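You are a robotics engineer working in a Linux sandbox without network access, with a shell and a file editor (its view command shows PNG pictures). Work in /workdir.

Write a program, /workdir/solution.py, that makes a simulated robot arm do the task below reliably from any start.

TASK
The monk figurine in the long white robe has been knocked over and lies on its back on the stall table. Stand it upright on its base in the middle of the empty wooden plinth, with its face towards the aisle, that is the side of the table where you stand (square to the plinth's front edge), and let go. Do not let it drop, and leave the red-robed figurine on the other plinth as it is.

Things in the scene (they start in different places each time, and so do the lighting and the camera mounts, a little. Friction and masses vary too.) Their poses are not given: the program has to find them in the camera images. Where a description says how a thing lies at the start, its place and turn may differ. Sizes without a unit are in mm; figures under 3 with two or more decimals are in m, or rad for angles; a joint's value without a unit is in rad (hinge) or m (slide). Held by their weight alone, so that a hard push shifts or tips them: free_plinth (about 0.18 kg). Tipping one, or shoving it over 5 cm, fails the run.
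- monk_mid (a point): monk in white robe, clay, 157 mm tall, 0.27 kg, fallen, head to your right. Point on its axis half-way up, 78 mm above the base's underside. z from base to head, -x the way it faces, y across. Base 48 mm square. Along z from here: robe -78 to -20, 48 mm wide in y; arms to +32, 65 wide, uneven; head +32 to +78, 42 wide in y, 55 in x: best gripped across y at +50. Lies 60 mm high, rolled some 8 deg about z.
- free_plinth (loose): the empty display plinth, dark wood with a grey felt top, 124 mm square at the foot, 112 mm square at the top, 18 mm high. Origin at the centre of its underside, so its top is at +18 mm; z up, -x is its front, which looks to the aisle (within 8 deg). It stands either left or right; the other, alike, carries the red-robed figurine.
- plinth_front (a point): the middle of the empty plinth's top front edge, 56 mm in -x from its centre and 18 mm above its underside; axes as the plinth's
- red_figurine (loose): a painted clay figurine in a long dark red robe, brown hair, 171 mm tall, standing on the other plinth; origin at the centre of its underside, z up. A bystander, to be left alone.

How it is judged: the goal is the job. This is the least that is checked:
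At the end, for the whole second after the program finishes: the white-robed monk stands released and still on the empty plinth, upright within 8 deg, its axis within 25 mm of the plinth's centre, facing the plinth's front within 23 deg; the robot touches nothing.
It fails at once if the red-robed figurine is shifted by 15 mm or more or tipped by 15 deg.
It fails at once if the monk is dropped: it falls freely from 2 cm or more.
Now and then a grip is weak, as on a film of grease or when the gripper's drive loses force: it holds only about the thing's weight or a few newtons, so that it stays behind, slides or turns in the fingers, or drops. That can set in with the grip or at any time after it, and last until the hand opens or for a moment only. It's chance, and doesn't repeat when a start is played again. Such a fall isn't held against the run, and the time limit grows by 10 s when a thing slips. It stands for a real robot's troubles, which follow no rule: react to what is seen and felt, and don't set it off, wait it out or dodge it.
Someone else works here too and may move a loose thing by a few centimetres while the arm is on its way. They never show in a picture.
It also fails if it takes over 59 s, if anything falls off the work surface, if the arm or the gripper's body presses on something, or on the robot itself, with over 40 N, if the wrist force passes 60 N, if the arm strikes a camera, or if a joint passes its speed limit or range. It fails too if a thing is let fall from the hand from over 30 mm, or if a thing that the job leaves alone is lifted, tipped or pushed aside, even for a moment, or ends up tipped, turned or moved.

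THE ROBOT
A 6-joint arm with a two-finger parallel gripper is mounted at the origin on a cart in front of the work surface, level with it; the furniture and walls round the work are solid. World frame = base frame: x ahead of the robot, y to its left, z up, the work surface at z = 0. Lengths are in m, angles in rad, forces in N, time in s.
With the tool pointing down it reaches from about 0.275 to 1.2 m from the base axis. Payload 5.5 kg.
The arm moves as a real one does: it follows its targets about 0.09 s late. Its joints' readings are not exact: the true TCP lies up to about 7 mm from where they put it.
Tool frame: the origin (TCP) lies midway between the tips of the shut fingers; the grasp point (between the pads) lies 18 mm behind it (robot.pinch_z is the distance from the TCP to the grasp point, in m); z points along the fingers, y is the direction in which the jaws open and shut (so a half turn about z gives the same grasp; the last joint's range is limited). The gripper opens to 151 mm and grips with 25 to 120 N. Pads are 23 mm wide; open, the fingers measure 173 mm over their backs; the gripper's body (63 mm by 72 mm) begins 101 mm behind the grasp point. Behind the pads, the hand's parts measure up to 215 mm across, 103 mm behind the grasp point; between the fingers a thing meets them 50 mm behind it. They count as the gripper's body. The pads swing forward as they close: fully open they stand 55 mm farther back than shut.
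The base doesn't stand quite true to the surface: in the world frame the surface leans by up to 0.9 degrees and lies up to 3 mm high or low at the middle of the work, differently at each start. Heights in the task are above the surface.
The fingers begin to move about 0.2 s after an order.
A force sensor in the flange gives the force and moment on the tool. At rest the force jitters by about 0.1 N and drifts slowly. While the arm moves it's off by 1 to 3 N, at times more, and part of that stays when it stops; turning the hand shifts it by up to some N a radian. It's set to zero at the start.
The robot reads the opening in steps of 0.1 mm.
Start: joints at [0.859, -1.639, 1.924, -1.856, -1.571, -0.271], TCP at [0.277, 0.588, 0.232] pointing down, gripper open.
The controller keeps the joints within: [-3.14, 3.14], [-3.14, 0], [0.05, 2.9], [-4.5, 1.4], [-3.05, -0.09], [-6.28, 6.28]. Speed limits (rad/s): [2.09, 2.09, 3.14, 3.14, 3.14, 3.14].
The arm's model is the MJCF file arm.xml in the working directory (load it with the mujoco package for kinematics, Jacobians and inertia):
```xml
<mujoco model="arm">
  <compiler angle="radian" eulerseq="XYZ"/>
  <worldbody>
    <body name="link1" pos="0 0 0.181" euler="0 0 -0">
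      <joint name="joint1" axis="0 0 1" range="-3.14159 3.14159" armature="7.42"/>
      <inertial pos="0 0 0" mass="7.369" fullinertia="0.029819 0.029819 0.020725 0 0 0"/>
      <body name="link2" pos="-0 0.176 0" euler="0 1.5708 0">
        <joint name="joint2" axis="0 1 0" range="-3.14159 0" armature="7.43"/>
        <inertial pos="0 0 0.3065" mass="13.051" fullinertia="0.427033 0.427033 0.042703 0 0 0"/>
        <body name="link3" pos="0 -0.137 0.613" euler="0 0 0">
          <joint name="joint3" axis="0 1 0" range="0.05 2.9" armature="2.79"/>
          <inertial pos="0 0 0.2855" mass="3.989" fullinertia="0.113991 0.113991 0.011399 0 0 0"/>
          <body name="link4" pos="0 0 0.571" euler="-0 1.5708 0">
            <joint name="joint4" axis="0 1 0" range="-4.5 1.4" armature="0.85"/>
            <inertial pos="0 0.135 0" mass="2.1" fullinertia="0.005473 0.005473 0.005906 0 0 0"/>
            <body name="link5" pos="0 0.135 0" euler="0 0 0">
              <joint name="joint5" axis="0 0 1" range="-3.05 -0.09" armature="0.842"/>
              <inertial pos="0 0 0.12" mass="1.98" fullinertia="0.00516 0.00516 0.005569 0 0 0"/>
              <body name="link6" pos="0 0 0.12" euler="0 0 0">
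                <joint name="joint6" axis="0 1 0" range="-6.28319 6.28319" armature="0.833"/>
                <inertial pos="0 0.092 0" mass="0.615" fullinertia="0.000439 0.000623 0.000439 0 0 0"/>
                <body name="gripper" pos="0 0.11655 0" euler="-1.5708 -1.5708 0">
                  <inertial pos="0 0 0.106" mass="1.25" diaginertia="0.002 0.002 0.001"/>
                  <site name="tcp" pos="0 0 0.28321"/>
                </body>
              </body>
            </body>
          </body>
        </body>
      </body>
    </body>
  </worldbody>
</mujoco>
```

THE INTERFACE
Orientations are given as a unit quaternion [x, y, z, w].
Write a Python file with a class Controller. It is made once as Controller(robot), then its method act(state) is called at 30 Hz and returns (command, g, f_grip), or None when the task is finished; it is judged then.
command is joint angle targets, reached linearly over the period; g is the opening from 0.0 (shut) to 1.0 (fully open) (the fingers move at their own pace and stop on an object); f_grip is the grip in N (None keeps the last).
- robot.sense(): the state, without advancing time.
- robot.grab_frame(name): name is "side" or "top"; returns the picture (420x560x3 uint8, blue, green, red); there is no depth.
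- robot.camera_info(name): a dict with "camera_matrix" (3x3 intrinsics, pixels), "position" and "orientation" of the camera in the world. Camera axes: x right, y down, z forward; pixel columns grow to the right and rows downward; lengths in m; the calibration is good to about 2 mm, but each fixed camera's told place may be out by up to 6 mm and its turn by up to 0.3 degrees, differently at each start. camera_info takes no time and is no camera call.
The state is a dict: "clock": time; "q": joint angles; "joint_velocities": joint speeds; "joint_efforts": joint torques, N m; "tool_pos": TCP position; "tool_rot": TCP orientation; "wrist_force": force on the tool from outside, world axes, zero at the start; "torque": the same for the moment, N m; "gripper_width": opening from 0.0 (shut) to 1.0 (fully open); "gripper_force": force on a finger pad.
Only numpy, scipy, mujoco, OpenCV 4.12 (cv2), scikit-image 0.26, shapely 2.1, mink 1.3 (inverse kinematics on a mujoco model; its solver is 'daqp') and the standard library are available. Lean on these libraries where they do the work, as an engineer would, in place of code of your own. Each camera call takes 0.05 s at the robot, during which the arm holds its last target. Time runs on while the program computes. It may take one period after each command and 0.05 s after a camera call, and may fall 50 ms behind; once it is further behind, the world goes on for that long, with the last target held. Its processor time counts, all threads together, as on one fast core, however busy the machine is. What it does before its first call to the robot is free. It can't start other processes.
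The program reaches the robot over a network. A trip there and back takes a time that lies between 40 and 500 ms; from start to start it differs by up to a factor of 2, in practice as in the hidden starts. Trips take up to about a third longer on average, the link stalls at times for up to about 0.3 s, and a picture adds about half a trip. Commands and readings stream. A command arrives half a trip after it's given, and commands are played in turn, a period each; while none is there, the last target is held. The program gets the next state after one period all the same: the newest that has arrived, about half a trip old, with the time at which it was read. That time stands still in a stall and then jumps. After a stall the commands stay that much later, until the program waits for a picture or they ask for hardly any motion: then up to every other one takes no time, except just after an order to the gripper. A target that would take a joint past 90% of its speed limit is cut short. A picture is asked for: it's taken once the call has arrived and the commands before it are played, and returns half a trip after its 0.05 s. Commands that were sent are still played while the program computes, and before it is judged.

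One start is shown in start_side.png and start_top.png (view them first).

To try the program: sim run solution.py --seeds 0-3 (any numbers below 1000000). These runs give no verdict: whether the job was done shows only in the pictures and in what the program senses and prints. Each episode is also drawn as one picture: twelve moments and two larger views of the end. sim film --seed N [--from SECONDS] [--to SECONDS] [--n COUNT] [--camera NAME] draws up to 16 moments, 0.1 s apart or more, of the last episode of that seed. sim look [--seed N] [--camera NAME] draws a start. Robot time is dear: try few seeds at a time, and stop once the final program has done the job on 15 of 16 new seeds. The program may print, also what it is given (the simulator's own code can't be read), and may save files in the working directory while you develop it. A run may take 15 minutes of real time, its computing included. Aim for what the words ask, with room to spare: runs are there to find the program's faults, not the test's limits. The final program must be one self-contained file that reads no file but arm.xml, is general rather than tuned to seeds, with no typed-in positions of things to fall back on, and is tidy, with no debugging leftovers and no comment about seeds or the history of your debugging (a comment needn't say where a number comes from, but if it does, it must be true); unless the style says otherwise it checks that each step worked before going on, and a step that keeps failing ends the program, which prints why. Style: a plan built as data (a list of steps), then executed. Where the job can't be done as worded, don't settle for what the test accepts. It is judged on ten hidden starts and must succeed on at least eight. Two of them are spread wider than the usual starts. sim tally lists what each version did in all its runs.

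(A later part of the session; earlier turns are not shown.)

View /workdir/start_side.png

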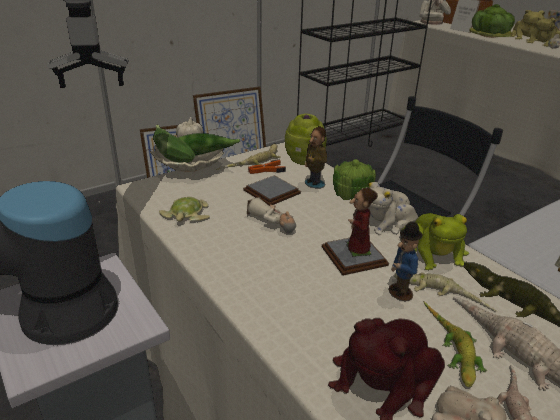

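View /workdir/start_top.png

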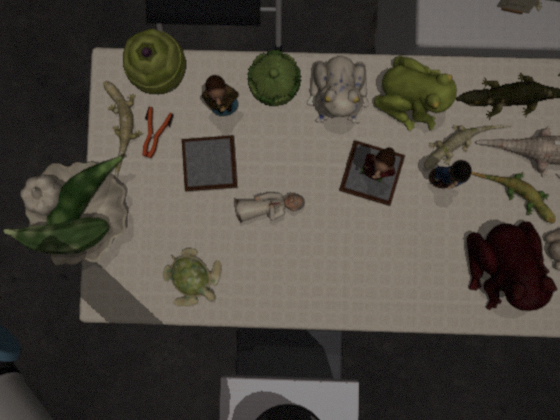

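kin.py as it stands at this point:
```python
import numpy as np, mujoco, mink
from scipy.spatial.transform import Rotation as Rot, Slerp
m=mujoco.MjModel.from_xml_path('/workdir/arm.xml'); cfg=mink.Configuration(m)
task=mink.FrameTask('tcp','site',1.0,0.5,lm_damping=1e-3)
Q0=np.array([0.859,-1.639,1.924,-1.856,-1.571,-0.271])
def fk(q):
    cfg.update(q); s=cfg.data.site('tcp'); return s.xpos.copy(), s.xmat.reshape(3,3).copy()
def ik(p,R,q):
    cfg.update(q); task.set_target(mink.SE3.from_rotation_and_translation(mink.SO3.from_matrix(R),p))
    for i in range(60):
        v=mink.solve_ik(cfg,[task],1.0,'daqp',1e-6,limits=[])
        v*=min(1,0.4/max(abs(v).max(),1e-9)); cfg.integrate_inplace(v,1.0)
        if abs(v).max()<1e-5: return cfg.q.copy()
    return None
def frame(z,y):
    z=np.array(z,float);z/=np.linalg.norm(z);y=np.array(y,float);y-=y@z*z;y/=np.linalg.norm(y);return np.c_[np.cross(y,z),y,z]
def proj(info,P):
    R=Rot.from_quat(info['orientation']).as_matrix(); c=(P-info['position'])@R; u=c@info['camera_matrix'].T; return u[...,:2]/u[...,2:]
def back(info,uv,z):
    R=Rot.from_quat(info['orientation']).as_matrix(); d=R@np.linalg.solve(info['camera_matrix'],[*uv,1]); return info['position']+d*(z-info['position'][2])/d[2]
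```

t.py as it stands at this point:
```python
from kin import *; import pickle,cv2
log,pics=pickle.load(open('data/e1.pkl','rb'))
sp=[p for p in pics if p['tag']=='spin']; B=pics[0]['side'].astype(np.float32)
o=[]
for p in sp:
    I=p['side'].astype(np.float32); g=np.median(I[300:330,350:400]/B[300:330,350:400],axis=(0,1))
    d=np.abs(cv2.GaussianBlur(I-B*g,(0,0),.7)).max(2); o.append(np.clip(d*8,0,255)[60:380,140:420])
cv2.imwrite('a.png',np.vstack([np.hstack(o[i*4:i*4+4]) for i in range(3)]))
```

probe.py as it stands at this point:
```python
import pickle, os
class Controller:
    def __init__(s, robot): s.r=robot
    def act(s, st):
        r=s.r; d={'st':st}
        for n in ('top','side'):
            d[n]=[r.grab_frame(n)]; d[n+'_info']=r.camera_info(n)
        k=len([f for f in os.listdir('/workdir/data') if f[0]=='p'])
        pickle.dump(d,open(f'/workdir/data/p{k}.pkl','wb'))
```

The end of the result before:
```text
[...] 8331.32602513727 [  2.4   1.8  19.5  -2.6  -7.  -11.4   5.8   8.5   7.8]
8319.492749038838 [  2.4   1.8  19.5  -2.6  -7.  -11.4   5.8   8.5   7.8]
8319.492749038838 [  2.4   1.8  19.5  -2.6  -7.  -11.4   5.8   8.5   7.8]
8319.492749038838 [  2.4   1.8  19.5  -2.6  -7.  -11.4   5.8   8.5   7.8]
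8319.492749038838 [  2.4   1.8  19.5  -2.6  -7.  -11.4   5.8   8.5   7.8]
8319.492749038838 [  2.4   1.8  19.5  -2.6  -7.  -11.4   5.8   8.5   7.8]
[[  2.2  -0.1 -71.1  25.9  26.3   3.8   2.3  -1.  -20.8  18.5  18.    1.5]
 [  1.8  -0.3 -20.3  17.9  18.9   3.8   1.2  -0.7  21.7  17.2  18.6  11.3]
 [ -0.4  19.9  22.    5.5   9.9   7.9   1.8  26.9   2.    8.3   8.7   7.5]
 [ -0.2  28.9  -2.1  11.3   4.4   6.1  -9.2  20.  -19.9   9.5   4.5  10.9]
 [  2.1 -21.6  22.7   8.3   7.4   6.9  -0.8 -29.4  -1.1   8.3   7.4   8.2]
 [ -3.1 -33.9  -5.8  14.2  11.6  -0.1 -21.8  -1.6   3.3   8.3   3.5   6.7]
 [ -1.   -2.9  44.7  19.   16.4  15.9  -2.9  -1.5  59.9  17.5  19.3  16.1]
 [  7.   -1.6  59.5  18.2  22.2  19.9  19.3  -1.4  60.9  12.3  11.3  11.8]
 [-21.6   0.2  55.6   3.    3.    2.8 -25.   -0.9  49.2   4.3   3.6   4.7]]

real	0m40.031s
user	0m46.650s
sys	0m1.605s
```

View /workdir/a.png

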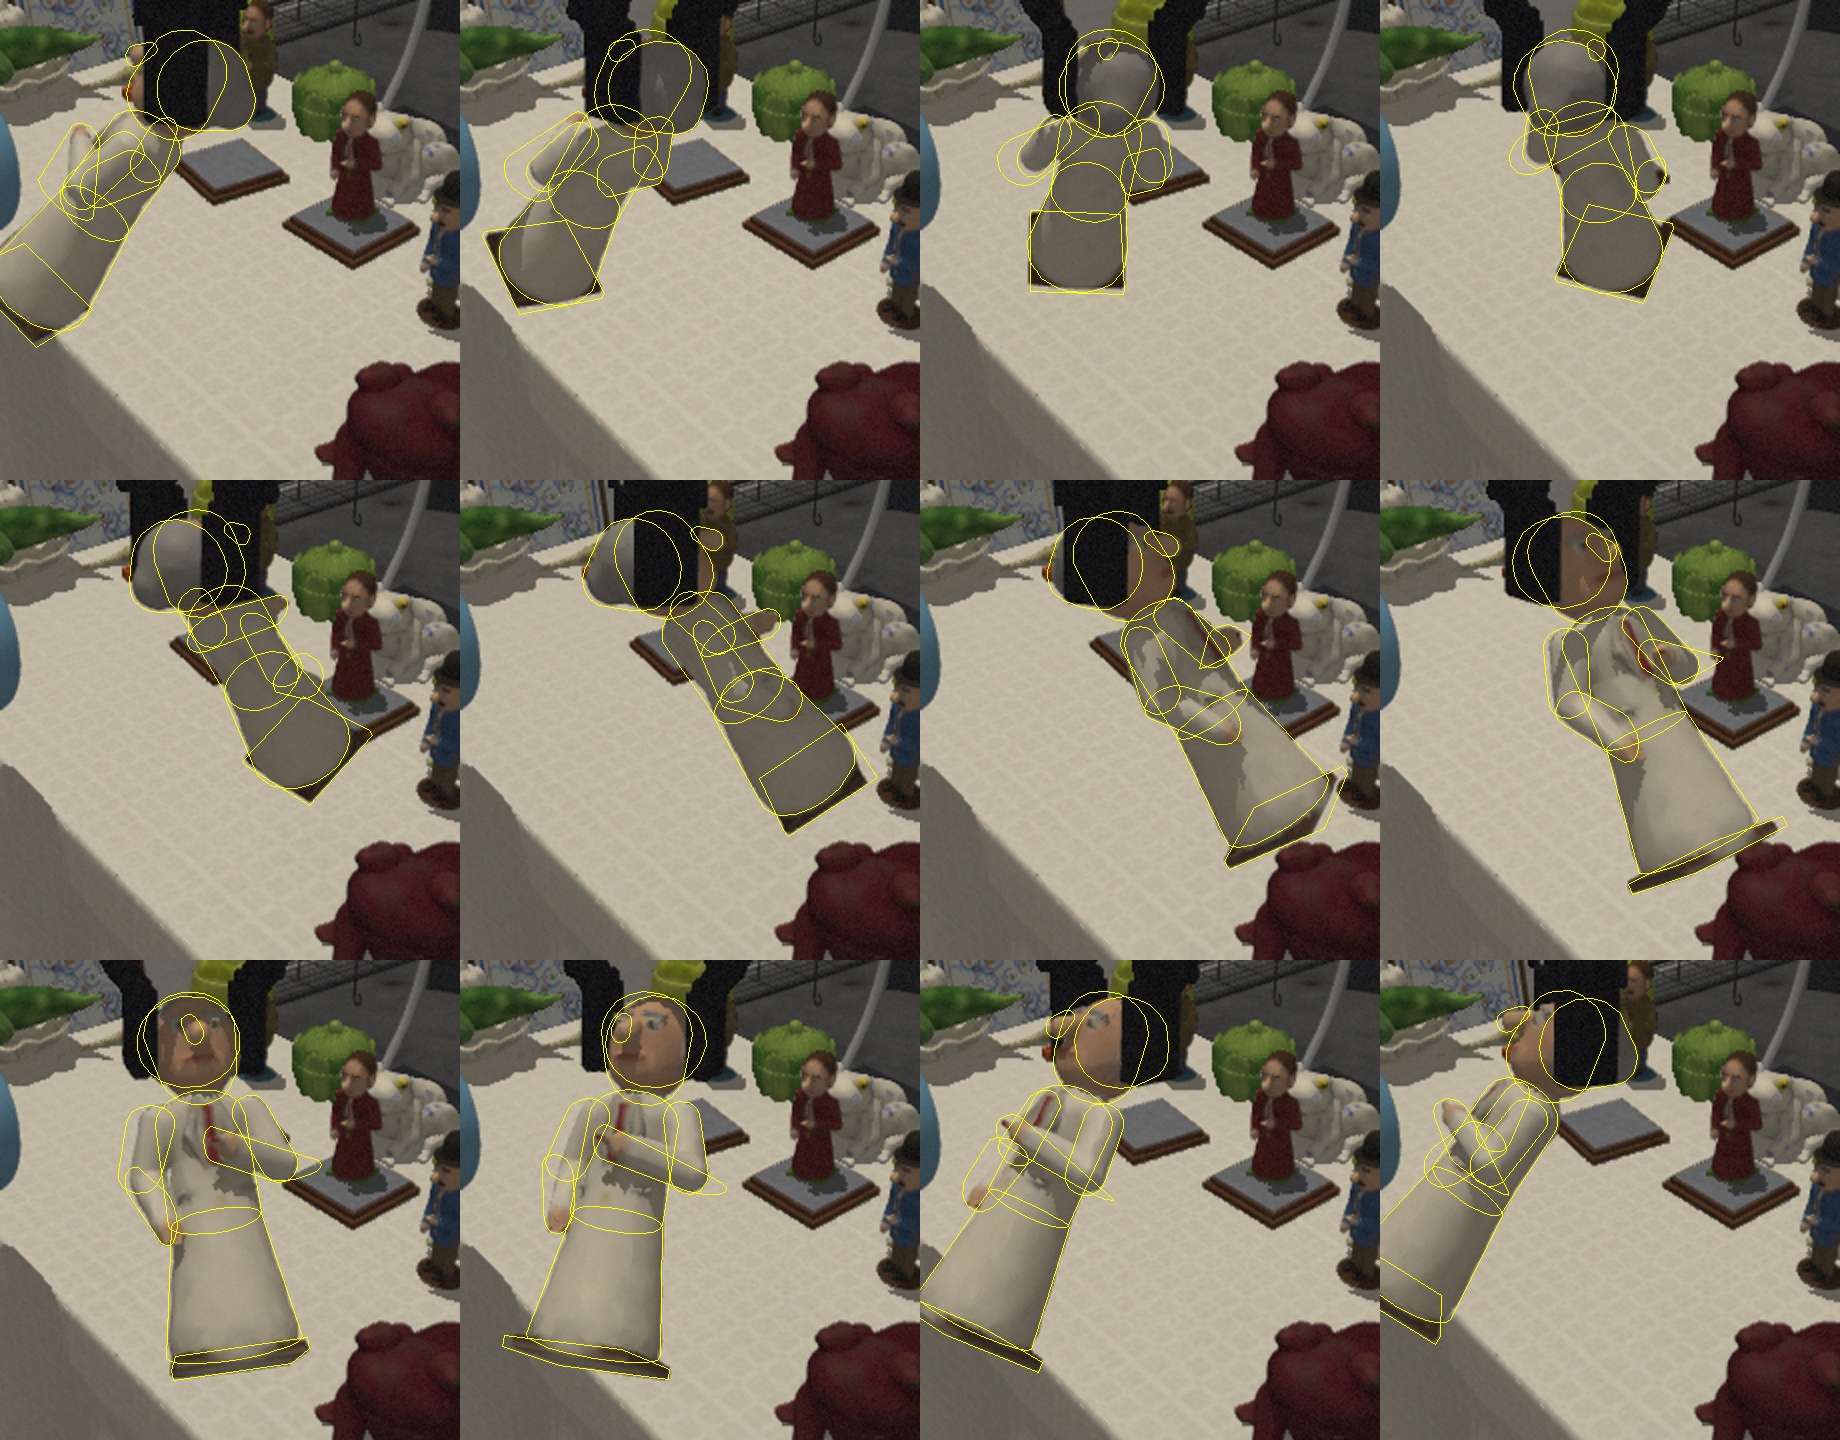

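```bash
cd /workdir; cat > t.py <<'E'
from kin import *; import pickle,cv2
log,pics=pickle.load(open('data/e1.pkl','rb'))
sp=[p for p in pics if p['tag']=='spin']
def draw(p,n,half,s,dz=0):
    w=p['st']['gripper_width']*151; R=Rot.from_quat(p['st']['tool_rot']).as_matrix(); t=p['st']['tool_pos']
    b=80*(1-np.sqrt(1-(w/160)**2)); c=proj(p['info'][n],t-R[:,2]*(.03+b/1000)).astype(int)
    im=cv2.resize(p[n][c[1]-half:c[1]+half,c[0]-half:c[0]+half],None,fx=s,fy=s,interpolation=cv2.INTER_CUBIC)
    im=(255*(im/255)**.6).astype(np.uint8)
    for sg in(-1,1):
        P=np.array([[x,sg*(w/2+y),z-b] for x in(-11.5,11.5) for y in(0,11) for z in(0,-36)])/1000
        u=(proj(p['info'][n],P@R.T+t)-c+half+.5)*s
        cv2.polylines(im,[cv2.convexHull(u.astype(np.int32))],True,(0,255,255))
    return im
T={p['tag']:p for p in pics}
cv2.imwrite('a.png',np.vstack([np.hstack([draw(sp[k],'side',80,3) for k in(2,5,8,11)])]+[np.hstack([draw(T[k],n,60,4) for k in('pre','lifted','rel','open')]) for n in('top','side')]))
E
python t.py
```

View /workdir/a.png

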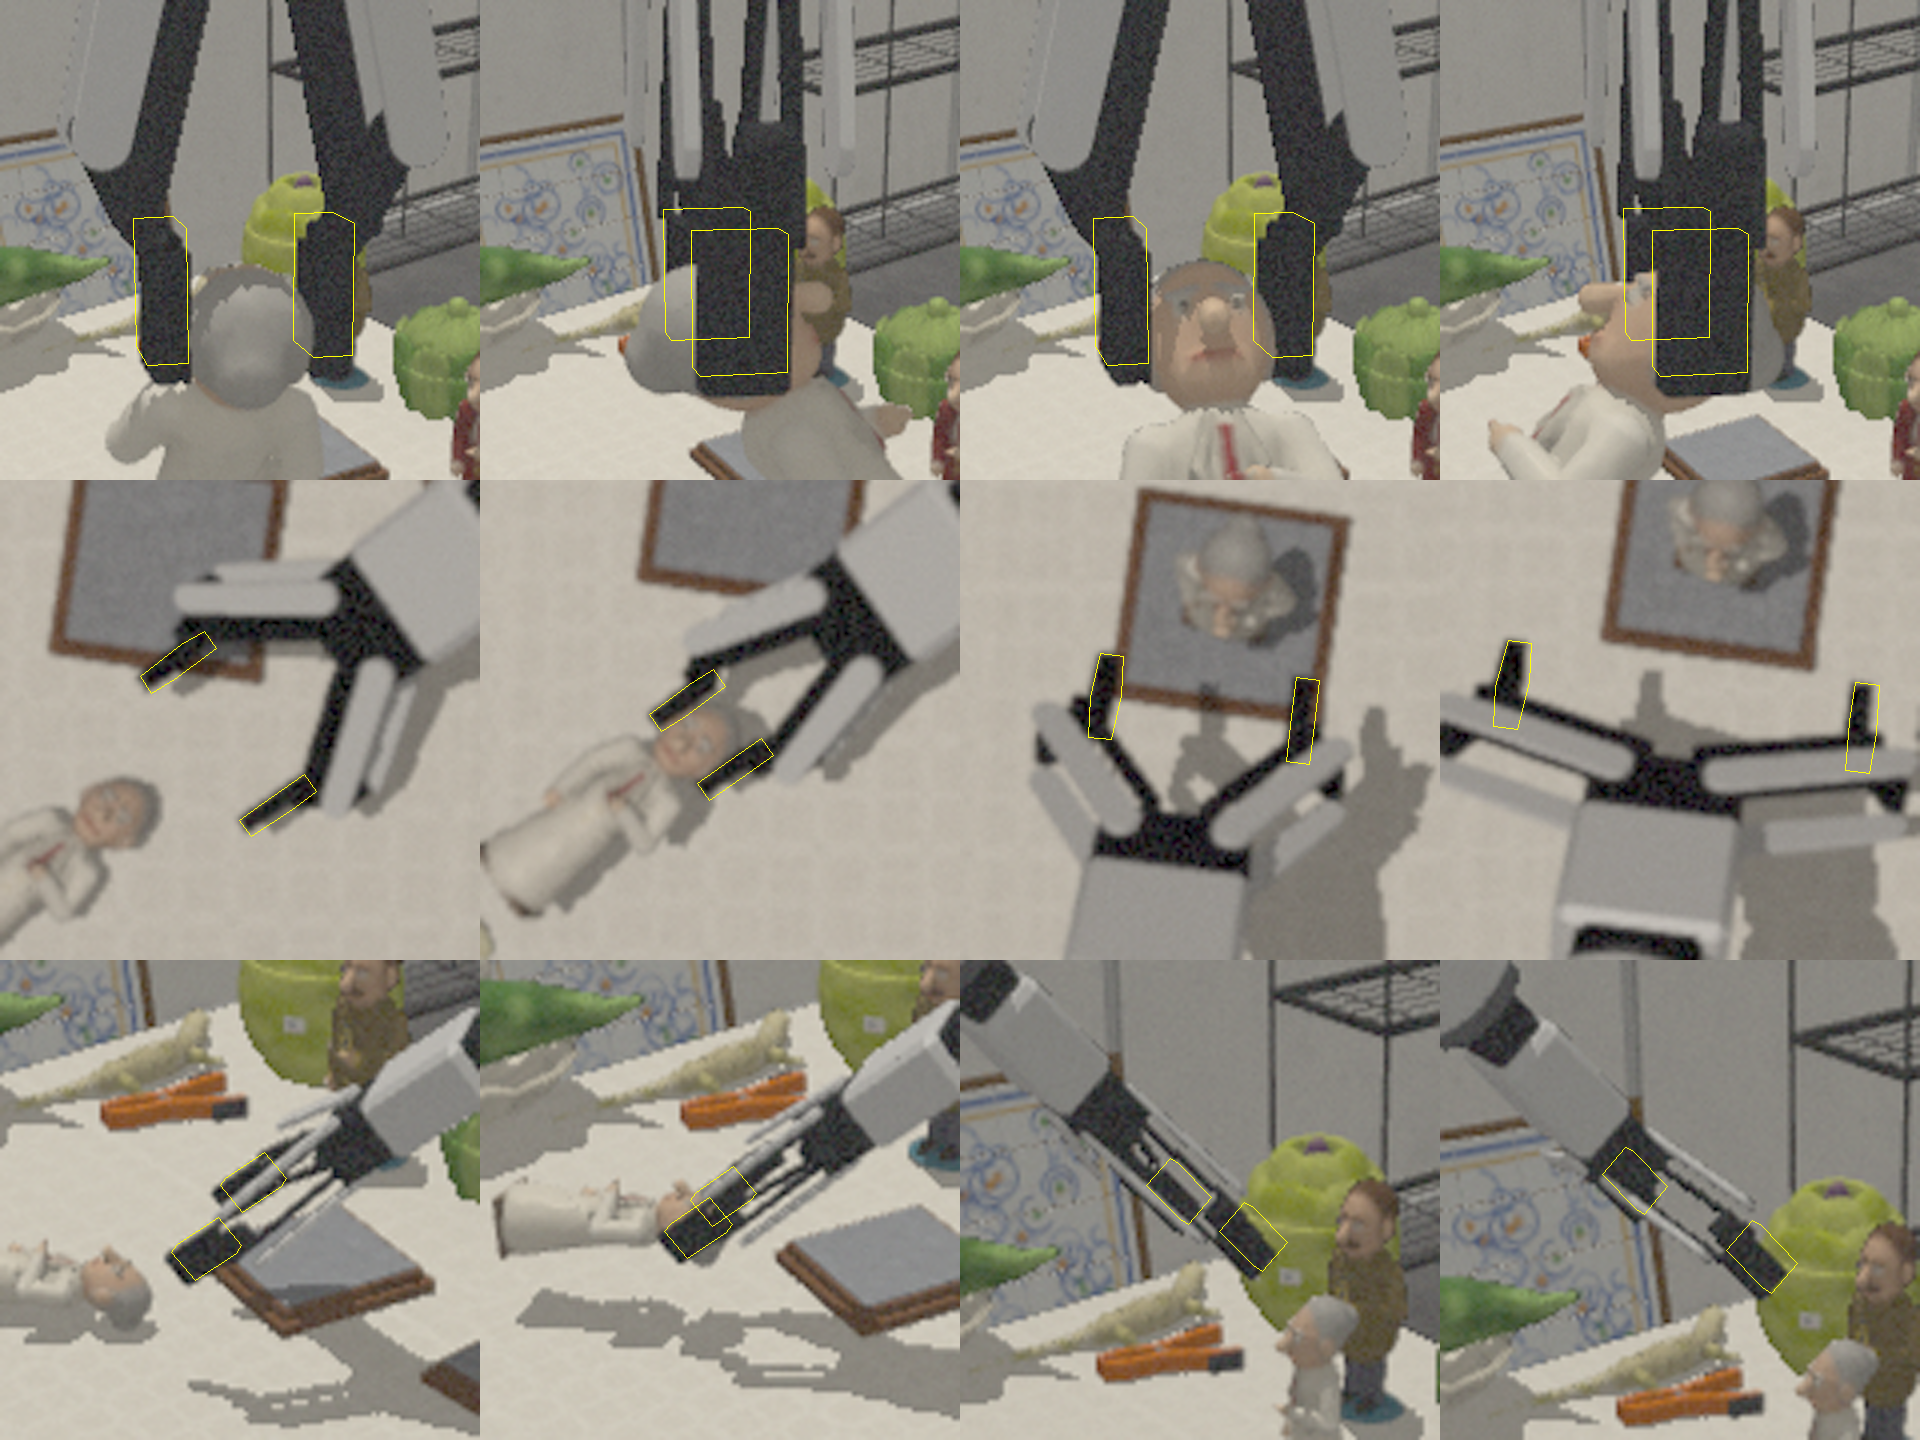

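```bash
cd /workdir; cat > part1.py <<'E'
"""Stand the fallen white-robed monk on the empty plinth, facing the aisle.

The monk, the plinths and the finger pads are found by fitting small solid models to the
camera pictures.  The monk is gripped across its head with the hand leaning one way, and set
down with the hand leaning the other way.  A plan is a list of steps; each step checks its own
result, and after a failed step the scene is looked at again and a new plan is made.
"""
from collections import namedtuple
from dataclasses import dataclass

import cv2
import mink
import mujoco
import numpy as np
from scipy import ndimage
from scipy.interpolate import CubicSpline
from scipy.spatial import cKDTree
from scipy.spatial.transform import Rotation, Slerp
from skimage.measure import marching_cubes

cv2.setNumThreads(1)

MM = 1e-3
DEG = np.pi / 180
X, Y, UP = np.eye(3)


# ---------------------------------------------------------------- geometry

def unit(v):
    return v / np.linalg.norm(v)


def turn(axis, angle):
    return Rotation.from_rotvec(np.asarray(axis) * angle).as_matrix()


def angle_between(a, b):
    return float(np.arccos(np.clip(unit(a) @ unit(b), -1, 1)))


def grid(*axes):
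    return np.stack(np.meshgrid(*axes, indexing="ij"), -1).reshape(-1, len(axes))


def ramp(value, zero_at, one_at):
    return np.clip((value - zero_at) / (one_at - zero_at), 0, 1)


class Pose(namedtuple("Pose", "R p")):
    """A rigid transform: rotation matrix R and position p."""

    def __matmul__(self, other):
        return Pose(self.R @ other.R, self.apply(other.p))

    def apply(self, points):
        return points @ self.R.T + self.p

    def inverse(self):
        return Pose(self.R.T, -self.R.T @ self.p)

    def moved(self, offset):
        return Pose(self.R, self.p + offset)


# ---------------------------------------------------------------- models of the things

PAINTS = ROBE, LIT_ROBE, SKIN, HAIR, DARK, WOOD, FELT, BLACK = range(8)
PAINT_WEIGHT = np.array([0.3, 0.6, 2.5, 1.5, 1.0, 2.0, 0.0, 1.0])
EDGE_BINS = 8
ROUND, BOXY = 2, 12

# A part is a superellipsoid swept from one centre and set of radii to another, in mm.
MONK_PARTS = [
    (DARK, BOXY, (0, 0, -76), (24, 24, 2), (0, 0, -76), (24, 24, 2)),           # base
    (ROBE, ROUND, (0, 0, -71), (24, 24, 3), (1, -1, -21), (18, 17.5, 3)),       # skirt
    (ROBE, ROUND, (1, -1, -21), (18, 17.5, 3), (0, -1, 22), (16, 18, 10)),      # chest
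    (ROBE, ROUND, (-2, 21, 22), (7, 7, 7), (0, 26, 1), (7.5, 7.5, 7.5)),        # right arm
    (ROBE, ROUND, (0, 26, 1), (7, 7, 7), (-9, 22, -17), (5, 5, 5)),
    (SKIN, ROUND, (-10, 21, -21), (4, 4, 4), (-11, 21, -25), (4, 4, 4)),
    (ROBE, ROUND, (0, -21, 22), (7, 7, 7), (-2, -29, -1), (7.5, 7.5, 7.5)),     # left arm
    (ROBE, ROUND, (-2, -29, -1), (7, 7, 7), (-19, -10, 3), (5, 5, 5)),
    (SKIN, ROUND, (-21, -6, 4), (4, 4, 4), (-23, -1, 4), (4, 4, 4)),
    (HAIR, ROUND, (4, -1, 60), (18, 19, 18), (18, -1, 61), (12, 11.5, 12)),     # head
    (SKIN, ROUND, (-3, -1, 45), (18, 17, 16), (-5, -1, 57), (17, 18.5, 16)),
    (SKIN, ROUND, (-22, -1, 55), (3, 3, 3), (-26, -1, 50), (4, 4, 4)),          # nose
]
PLINTH_PARTS = [
    (WOOD, 40, (0, 0, 4), (62, 62, 4), (0, 0, 4), (62, 62, 4)),
    (WOOD, 40, (0, 0, 12), (56, 56, 6), (0, 0, 12), (56, 56, 6)),
    (FELT, 40, (0, 0, 16), (52, 52, 3), (0, 0, 16), (52, 52, 3)),
]
PAD_PARTS = [(BLACK, BOXY, (0, 0, -18), (11.5, 5.5, 18), (0, 0, -18), (11.5, 5.5, 18))]

MONK_BASE = np.array([0, 0, -0.078])
MONK_HEAD = np.array([0, -0.001, 0.054])       # where it is gripped
PLINTH_HEIGHT = 0.018
PLINTH_HALF = 0.062
RED_RADIUS, RED_TOP = 0.042, 0.192             # a cylinder round the red figurine on its plinth
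PAD_THICKNESS = 0.011
FULL_OPENING = 0.151
FINGER_LINK = 0.080
ON_ITS_BACK = np.column_stack([-UP, -Y, -X]) @ turn(UP, 0)


class Solid:
    """The surface of a thing as points with normals and paints."""

    def __init__(self, points, normals, paints):
        self.points, self.normals, self.paints = points, normals, paints

    @classmethod
    def from_parts(cls, parts, cell):
        ends = np.array([part[2:] for part in parts], float)
        low = (ends[:, ::2] - ends[:, 1::2]).min((0, 1)) - 3.5 * cell
        high = (ends[:, ::2] + ends[:, 1::2]).max((0, 1)) + 3.5 * cell
        axes = [np.arange(a, b, cell) for a, b in zip(low, high)]
        cells = grid(*axes)
        paint = np.full(len(cells), -1)
        for (colour, power, *_), (c0, r0, c1, r1) in zip(parts, ends):
            for s in np.linspace(0, 1, 1 + int(np.linalg.norm(c1 - c0) / cell)):
                scaled = np.abs(cells - c0 - s * (c1 - c0)) / (r0 + s * (r1 - r0))
                paint[(scaled ** power).sum(1) <= 1] = colour
        paint = paint.reshape([len(a) for a in axes])
        field = ndimage.gaussian_filter((paint >= 0).astype(float), 0.7)
        vertices, _, normals, _ = marching_cubes(field, 0.5)
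        nearest = ndimage.distance_transform_edt(paint < 0, return_distances=False, return_indices=True)
        paints = paint[tuple(nearest)][tuple(np.round(vertices).astype(int).T)]
        order = np.random.default_rng(0).permutation(len(vertices))
        return cls((low + vertices[order] * cell) * MM, normals[order].astype(float), paints[order])

    def features(self, view, pose, count):
        """What the view should show of it: model points, with a feature map and a weight for each."""
        eye = view.pose.inverse() @ pose
        ray = unit(eye.p)
        across = unit(np.cross(Y, ray))
        axes = np.array([across, np.cross(ray, across), ray]) @ eye.R
        points, normals = self.points @ axes.T, self.normals @ axes.T
        size = 3 * MM
        place = (points[:, :2] - points[:, :2].min(0)) / size + 3
        cells = tuple(place.astype(int).T)
        depth = np.full(place.max(0).astype(int) + 4, np.inf)
        np.minimum.at(depth, cells, points[:, 2])
        face = np.flatnonzero((normals[:, 2] < -0.45) & (points[:, 2] < depth[cells] + 2 * size))[:count]
        beyond = tuple((place + 1.5 * normals[:, :2]).astype(int).T)
        rim = np.flatnonzero((np.abs(normals[:, 2]) < 0.25) & np.isinf(depth[beyond]))
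        first_in_cell = np.unique(np.ravel_multi_index(cells, depth.shape)[rim], return_index=True)[1]
        rim = rim[np.sort(first_in_cell)][:count]
        paints = self.paints[face].copy()
        paints[(paints == ROBE) & (self.normals[face] @ pose.R[2] > 0.75)] = LIT_ROBE
        bins = np.round(np.arctan2(normals[rim, 1], normals[rim, 0]) / np.pi * EDGE_BINS) % EDGE_BINS
        return (self.points[np.r_[face, rim]], np.r_[paints, len(PAINTS) + bins],
                np.r_[PAINT_WEIGHT[paints] / len(face), np.full(len(rim), 1 / len(rim))])


MONK = Solid.from_parts(MONK_PARTS, 2.0)
PLINTH = Solid.from_parts(PLINTH_PARTS, 2.0)
PAD = Solid.from_parts(PAD_PARTS, 1.0)


def pad_setback(opening):
    """How far the finger tips stand behind the TCP at this opening."""
    return FINGER_LINK - np.sqrt(FINGER_LINK ** 2 - (opening / 2) ** 2)


def pads(opening):
    """Both finger pads in the tool frame, without the ends that join the fingers."""
    keep = np.flatnonzero(PAD.points[:, 2] > -0.030)[:1500]
    shift = np.array([[0, side * (opening + PAD_THICKNESS) / 2, -pad_setback(opening)] for side in (-1, 1)])
    return Solid((PAD.points[keep, None] + shift).reshape(-1, 3),
                 PAD.normals[keep].repeat(2, 0), PAD.paints[keep].repeat(2))


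def lying(heading, roll):
    """The monk's rotation when it lies with its head towards `heading`; roll 0 is on its back."""
    R = turn(UP, heading) @ np.column_stack([-UP, Y, X]) @ turn(UP, roll)
    under = MONK.points @ R[2]
    foot, head = under[MONK.points[:, 2] < -0.06].min(), under[MONK.points[:, 2] > 0.04].min()
    return turn(np.cross(R[:, 2], UP), max(foot - head, -0.005) / 0.135) @ R


def resting(R, xy, floor=0.0):
    """The monk's pose with rotation R and its lowest point at the height `floor`."""
    return Pose(R, np.array([xy[0], xy[1], floor - (MONK.points @ R[2]).min()]))


# ---------------------------------------------------------------- vision

WORK_AREA = (0.30, 0.76), (-0.38, 0.38)        # x and y limits of the searches


class View:
    """One picture, as maps of how well each pixel fits each paint and each edge direction."""

    def __init__(self, picture, info, offset, robot_balls):
        self.K = np.asarray(info["camera_matrix"])
        self.pose = Pose(Rotation.from_quat(info["orientation"]).as_matrix(), info["position"] + offset)
        self.height, self.width = picture.shape[:2]
        log = np.log(cv2.GaussianBlur(picture.astype(np.float32), (0, 0), 0.7) + 12)
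        self.hidden = self.silhouette(robot_balls)
        table = self.pixels(grid(*(np.linspace(*limits, 40) for limits in WORK_AREA), [0.0]))
        cloth = log[table][~self.hidden[table]]
        cloth = cloth[cloth[:, 1] >= np.percentile(cloth[:, 1], 40)]
        log -= np.median(cloth, 0)
        self.light = light = log.mean(2)
        self.red = red = log[..., 2] - log[..., 1]
        self.yellow = log[..., 1] - log[..., 0]
        skin = ramp(red, 0.06, 0.16) * ramp(red, 0.65, 0.45) * ramp(light, -1.05, -0.75)
        grey = ramp(np.abs(red), 0.16, 0.08) * ramp(self.yellow, 0.40, 0.25)
        paints = [grey * ramp(light, -1.0, -0.6),
                  grey * ramp(light, -0.5, -0.1),
                  skin,
                  grey * ramp(light, -1.3, -0.9) * ramp(light, -0.05, -0.25),
                  ramp(light, -0.3, -0.7),
                  ramp(light, -0.25, -0.55) * ramp(red, 0.0, 0.15),
                  grey * ramp(light, -0.1, -0.3),
                  ramp(light, -0.7, -1.4)]
        dx, dy = (cv2.Sobel(light, cv2.CV_32F, *order, scale=1 / 8) for order in ((1, 0), (0, 1)))
        edges = []
        for angle in np.arange(EDGE_BINS) * np.pi / EDGE_BINS:
            c, s = float(np.cos(angle)), float(np.sin(angle))
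            along = np.maximum(np.abs(c * dx + s * dy) - 0.5 * np.abs(c * dy - s * dx), 0)
            edges.append(2 * along / (along + 0.06) - 0.3)
        self.maps = np.array([1.5 * paint - 0.5 for paint in paints] + edges, np.float32)

    def project(self, points):
        uvw = self.pose.inverse().apply(points) @ self.K.T
        return uvw[..., :2] / uvw[..., 2:]

    def pixels(self, points):
        u, v = np.round(self.project(points)).astype(int).T
        return v.clip(0, self.height - 1), u.clip(0, self.width - 1)

    def silhouette(self, balls):
        mask = np.zeros((self.height, self.width), np.uint8)
        depths = self.pose.inverse().apply(balls[:, :3])[:, 2]
        for (u, v), radius, depth in zip(self.project(balls[:, :3]), balls[:, 3], depths):
            if depth > 0.1:
                cv2.circle(mask, (round(u), round(v)), round(self.K[0, 0] * radius / depth), 1, -1)
        return mask.astype(bool)

    def hide_robot(self):
        """Make the pixels that the robot covers count neither for nor against a fit."""
        self.maps[:, self.hidden] = 0

    def blurred_maps(self, sigma):
        return cv2.GaussianBlur(self.maps.reshape(-1, self.width), (0, 0), sigma)

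    def score(self, features, rotations, positions, maps=None):
        """How well the features fit at each of many poses."""
        points, channels, weights = features
        to_image = self.K @ self.pose.R.T
        turned = (to_image @ rotations @ points.T).astype(np.float32)
        origin = ((positions - self.pose.p) @ to_image.T).astype(np.float32)[..., None]
        u, v, w = (turned[..., i, :] + origin[:, i] for i in range(3))
        rows = (v / w).clip(0, self.height - 1) + (channels * self.height).astype(np.float32)
        maps = self.maps.reshape(-1, self.width) if maps is None else maps
        return cv2.remap(maps, u / w, rows, cv2.INTER_LINEAR) @ weights.astype(np.float32)


Fit = namedtuple("Fit", "pose score")


def refine(solid, views, start, shifts, turns, pivot=np.zeros(3), rounds=8):
    """Cross-entropy search near `start`.  The rows of `shifts` and `turns` are the translations
    and the rotation vectors (about the model point `pivot`) by which the pose is uncertain."""
    rng = np.random.default_rng(0)
    shifts, turns = np.reshape(shifts, (-1, 3)), np.reshape(turns, (-1, 3))
    size = len(shifts) + len(turns)
    mean, cov = np.zeros(size), np.eye(size)
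    pose = start
    for i in range(rounds):
        if i % 3 == 0:
            features = [solid.features(view, pose, 150) for view in views]
        tries = np.vstack([mean, rng.multivariate_normal(mean, cov, 60 * size if i == 0 else 25 * size)])
        rotations = Rotation.from_rotvec(tries[:, len(shifts):] @ turns).as_matrix() @ start.R
        positions = start.apply(pivot) + tries[:, :len(shifts)] @ shifts - rotations @ pivot
        scores = np.mean([view.score(f, rotations, positions) for view, f in zip(views, features)], 0)
        best = np.argsort(0.004 * (tries ** 2).sum(1) - scores)[:4 * size]
        spread = tries[best] - tries[best].mean(0)
        mean, cov = tries[best].mean(0), 0.25 * cov + spread.T @ spread / len(best)
        pose = Pose(rotations[best[0]], positions[best[0]])
    return Fit(pose, float(scores[best[0]]))


def scan(solid, views, poses, spots, keep):
    """Try each pose at every spot on the table; return the best few that differ."""
    maps = [view.blurred_maps(1.5) for view in views]
    found = []
    for pose in poses:
        positions = np.column_stack([spots, np.full(len(spots), pose.p[2])])
        middle = Pose(pose.R, positions.mean(0))
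        scores = sum(view.score(solid.features(view, middle, 50), pose.R, positions, blurred)
                     for view, blurred in zip(views, maps))
        for _ in range(2):
            best = scores.argmax()
            found.append(Fit(Pose(pose.R, positions[best]), scores[best]))
            scores[np.linalg.norm(spots - spots[best], axis=1) < 0.06] = -np.inf
    kept = []
    for fit in sorted(found, key=lambda fit: -fit.score):
        if all(np.linalg.norm(fit.pose.p - other.p) > 0.03 or np.trace(fit.pose.R.T @ other.R) < 2.6
               for other in kept):
            kept.append(fit.pose)
            if len(kept) == keep:
                break
    return kept


def spots_near(centre=None, radius=np.inf, step=0.007):
    spots = grid(*(np.arange(*limits, step) for limits in WORK_AREA))
    return spots if centre is None else spots[np.linalg.norm(spots - centre[:2], axis=1) < radius]


def fit_plinths(top, spots, keep, floor=0.0):
    poses = [Pose(turn(UP, yaw * DEG), floor * UP) for yaw in range(-24, 25, 6)]
    fits = [refine(PLINTH, [top], pose, [4 * MM * X, 4 * MM * Y], 4 * DEG * UP, rounds=6)
            for pose in scan(PLINTH, [top], poses, spots, keep)]
    return sorted(fits, key=lambda fit: -fit.score)


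def find_plinths(top):
    """Return the fits of the empty plinth and of the one with the red figurine."""
    first, *others = fit_plinths(top, spots_near(), 4)
    second = next((fit for fit in others if np.linalg.norm(fit.pose.p - first.pose.p) > 0.11), None)
    if second is None:
        return None
    felt = grid(*2 * [np.linspace(-0.04, 0.04, 25)], [PLINTH_HEIGHT])
    return sorted([first, second], key=lambda fit: top.red[top.pixels(fit.pose.apply(felt))].std())


def refine_monk(views, pose, rounds=8):
    """Fit the monk near a pose in which it lies or stands."""
    axis = pose.R[:, 2]
    if axis[2] > 0.7:
        turns = [2 * DEG * X, 2 * DEG * Y, 20 * DEG * UP]
    else:
        turns = [6 * DEG * UP, 10 * DEG * axis, 2 * DEG * np.cross(axis, UP)]
    return refine(MONK, views, pose, np.diag([5, 5, 4]) * MM, turns, rounds=rounds)


def find_monk(views, poses, spots, keep):
    fits = [refine_monk(views, pose, 5) for pose in scan(MONK, views, poses, spots, keep)]
    return refine_monk(views, max(fits, key=lambda fit: fit.score).pose)


def find_pads(view, tool, opening):
    """The offset, square to the line of sight, of the pads as seen from where the joints put them."""
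    ray = unit(tool.p - view.pose.p)
    across = unit(np.cross(ray, view.pose.R[:, 1]))
    steps = np.arange(-16, 16.1, 0.5) * MM
    offsets = grid(steps, steps) @ np.array([across, np.cross(ray, across)])
    scores = view.score(pads(opening).features(view, tool, 120), tool.R, tool.p + offsets)
    best = np.argmax(scores - 0.1 * (np.linalg.norm(offsets, axis=1) / 0.016) ** 2)
    return offsets[best], float(scores[best])
E
sed -i '/^ON_ITS_BACK/d' part1.py
cat > vt.py <<'E'
import time; t0=time.time()
from part1 import *; import pickle,glob
print('import',time.time()-t0)
np.set_printoptions(precision=3,suppress=True,linewidth=150)
NOB=np.array([[0,0,-1,.001]])
def over(pic,v,solid,pose,half=50,s=4,c=None):
    c=v.project(pose.p).astype(int) if c is None else c
    pic=cv2.copyMakeBorder(pic,100,100,100,100,0)
    im=cv2.resize(pic[c[1]-half+100:c[1]+half+100,c[0]-half+100:c[0]+half+100],None,fx=s,fy=s,interpolation=cv2.INTER_CUBIC)
    im=np.clip(im*1.3,0,255).astype(np.uint8)
    P,ch,w=solid.features(v,pose,400)
    for u,k in zip((v.project(pose.apply(P))-c+half+.5)*s,ch):
        if k>=8 or k==SKIN: cv2.circle(im,tuple(u.astype(int)),1 if k>=8 else 0,(0,255,255) if k>=8 else (255,0,0),-1)
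    return im
def rp(R):
    h=np.arctan2(R[1,2],R[0,2]); return np.round([h/DEG,np.arctan2(R[2,1],-R[2,0])/DEG,np.arcsin(R[2,2])/DEG],1)
if __name__=='__main__':
  o=[]
  for k in range(10):
    d=pickle.load(open(f'data/p{k}.pkl','rb')); t0=time.time()
    V=[View(d[n][0],d[n+'_info'],np.zeros(3),NOB) for n in('top','side')]; t1=time.time()
    fr,rd=find_plinths(V[0]); t2=time.time()
    s=refine(PLINTH,V[1:],fr.pose,[5*MM*X,5*MM*Y],[]); V[1].pose=V[1].pose.moved(fr.pose.p-s.pose.p)
    f=find_monk(V,[resting(lying(h*DEG,0),(0,0)) for h in range(-180,180,12)],spots_near(),3); t3=time.time()
    f1=refine_monk(V[:1],f.pose)
    print(k,'plinth',fr.pose.p,round(fr.score,2),round(rd.score,2),round(s.score,2),(s.pose.p-fr.pose.p)*1e3,'monk',f.pose.p,rp(f.pose.R),round(f.score,2),(f1.pose.p-f.pose.p)*1e3,rp(f1.pose.R),np.array([t1-t0,t2-t1,t3-t2]))
    o.append(np.vstack([over(d['top'][0],V[0],MONK,f.pose,45),over(d['side'][0],V[1],MONK,f.pose,45),over(d['top'][0],V[0],PLINTH,fr.pose,45)]))
  cv2.imwrite('a.png',np.vstack([np.hstack(o[:5]),np.hstack(o[5:])]))
E
OMP_NUM_THREADS=1 python vt.py
```

View /workdir/a.png

```text
import 0.9821023941040039
0 plinth [0.64  0.056 0.   ] 1.87 1.89 1.96 [-8.688 -1.485  0.   ] monk [0.465 0.132 0.027] [-55.3 -11.7   3.6] 1.26 [-0.587  1.271 -2.929] [-54.8  -7.1   3.3] [0.063 0.151 0.613]
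1 plinth [ 0.542 -0.138  0.   ] 1.87 1.87 1.88 [  3.945 -13.097   0.   ] monk [0.589 0.043 0.022] [-105.8  -16.7    3.5] 1.44 [-0.013  0.558  3.246] [-106.2  -18.4    2.7] [0.038 0.095 0.593]
2 plinth [0.589 0.239 0.   ] 1.97 1.9 1.93 [ 1.749 11.706  0.   ] monk [0.479 0.093 0.026] [-71.3  -7.8   0.9] 1.27 [-0.238 -1.379  1.936] [-71.9  -5.7  -1.8] [0.031 0.097 0.572]
3 plinth [0.654 0.119 0.   ] 1.89 1.85 1.85 [ 2.37  -3.326  0.   ] monk [0.513 0.033 0.029] [-63.8 -10.1   2.1] 1.45 [0.092 0.06  0.353] [-63.  -12.2   2.1] [0.03  0.094 0.571]
4 plinth [0.557 0.232 0.   ] 1.78 1.77 1.95 [10.554 12.318  0.   ] monk [0.548 0.033 0.025] [-129.3  -10.7    1.9] 1.39 [-0.296 -0.993  4.382] [-129.6  -11.1   -0.6] [0.03  0.095 0.577]
5 plinth [ 0.541 -0.213  0.   ] 1.92 1.95 1.74 [-6.246  2.751  0.   ] monk [0.505 0.095 0.031] [-65.8  -7.7  -0.4] 1.44 [-3.045 -1.972  4.486] [-61.6  -9.8  -4.1] [0.026 0.094 0.543]
6 plinth [0.615 0.066 0.   ] 1.9 1.91 1.8 [ 0.222 -9.478  0.   ] monk [0.438 0.045 0.028] [-106.1   -8.3    0.3] 1.4 [-1.035  0.227 -1.087] [-103.    -7.9    2.1] [0.026 0.09  0.549]
7 plinth [0.631 0.187 0.   ] 1.7 1.79 1.27 [0.689 9.131 0.   ] monk [ 0.437 -0.028  0.027] [-114.5  -11.7    1.6] 1.0 [-0.309  0.642  0.668] [-114.2   -7.9    0.3] [0.026 0.082 0.533]
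8 plinth [0.628 0.065 0.   ] 1.82 1.87 1.29 [10.64   5.696  0.   ] monk [ 0.504 -0.1    0.027] [-89.5 -11.    2.6] 1.16 [ 0.751 -0.582 -0.963] [-89.4  -6.2   2.3] [0.029 0.091 0.548]
9 plinth [ 0.589 -0.122  0.   ] 1.79 1.73 1.91 [-6.624 -3.343  0.   ] monk [0.549 0.139 0.028] [-102.4  -14.     2.6] 1.31 [ 1.104  0.672 -0.725] [-103.1   -5.3    1.4] [0.027 0.088 0.547]
```

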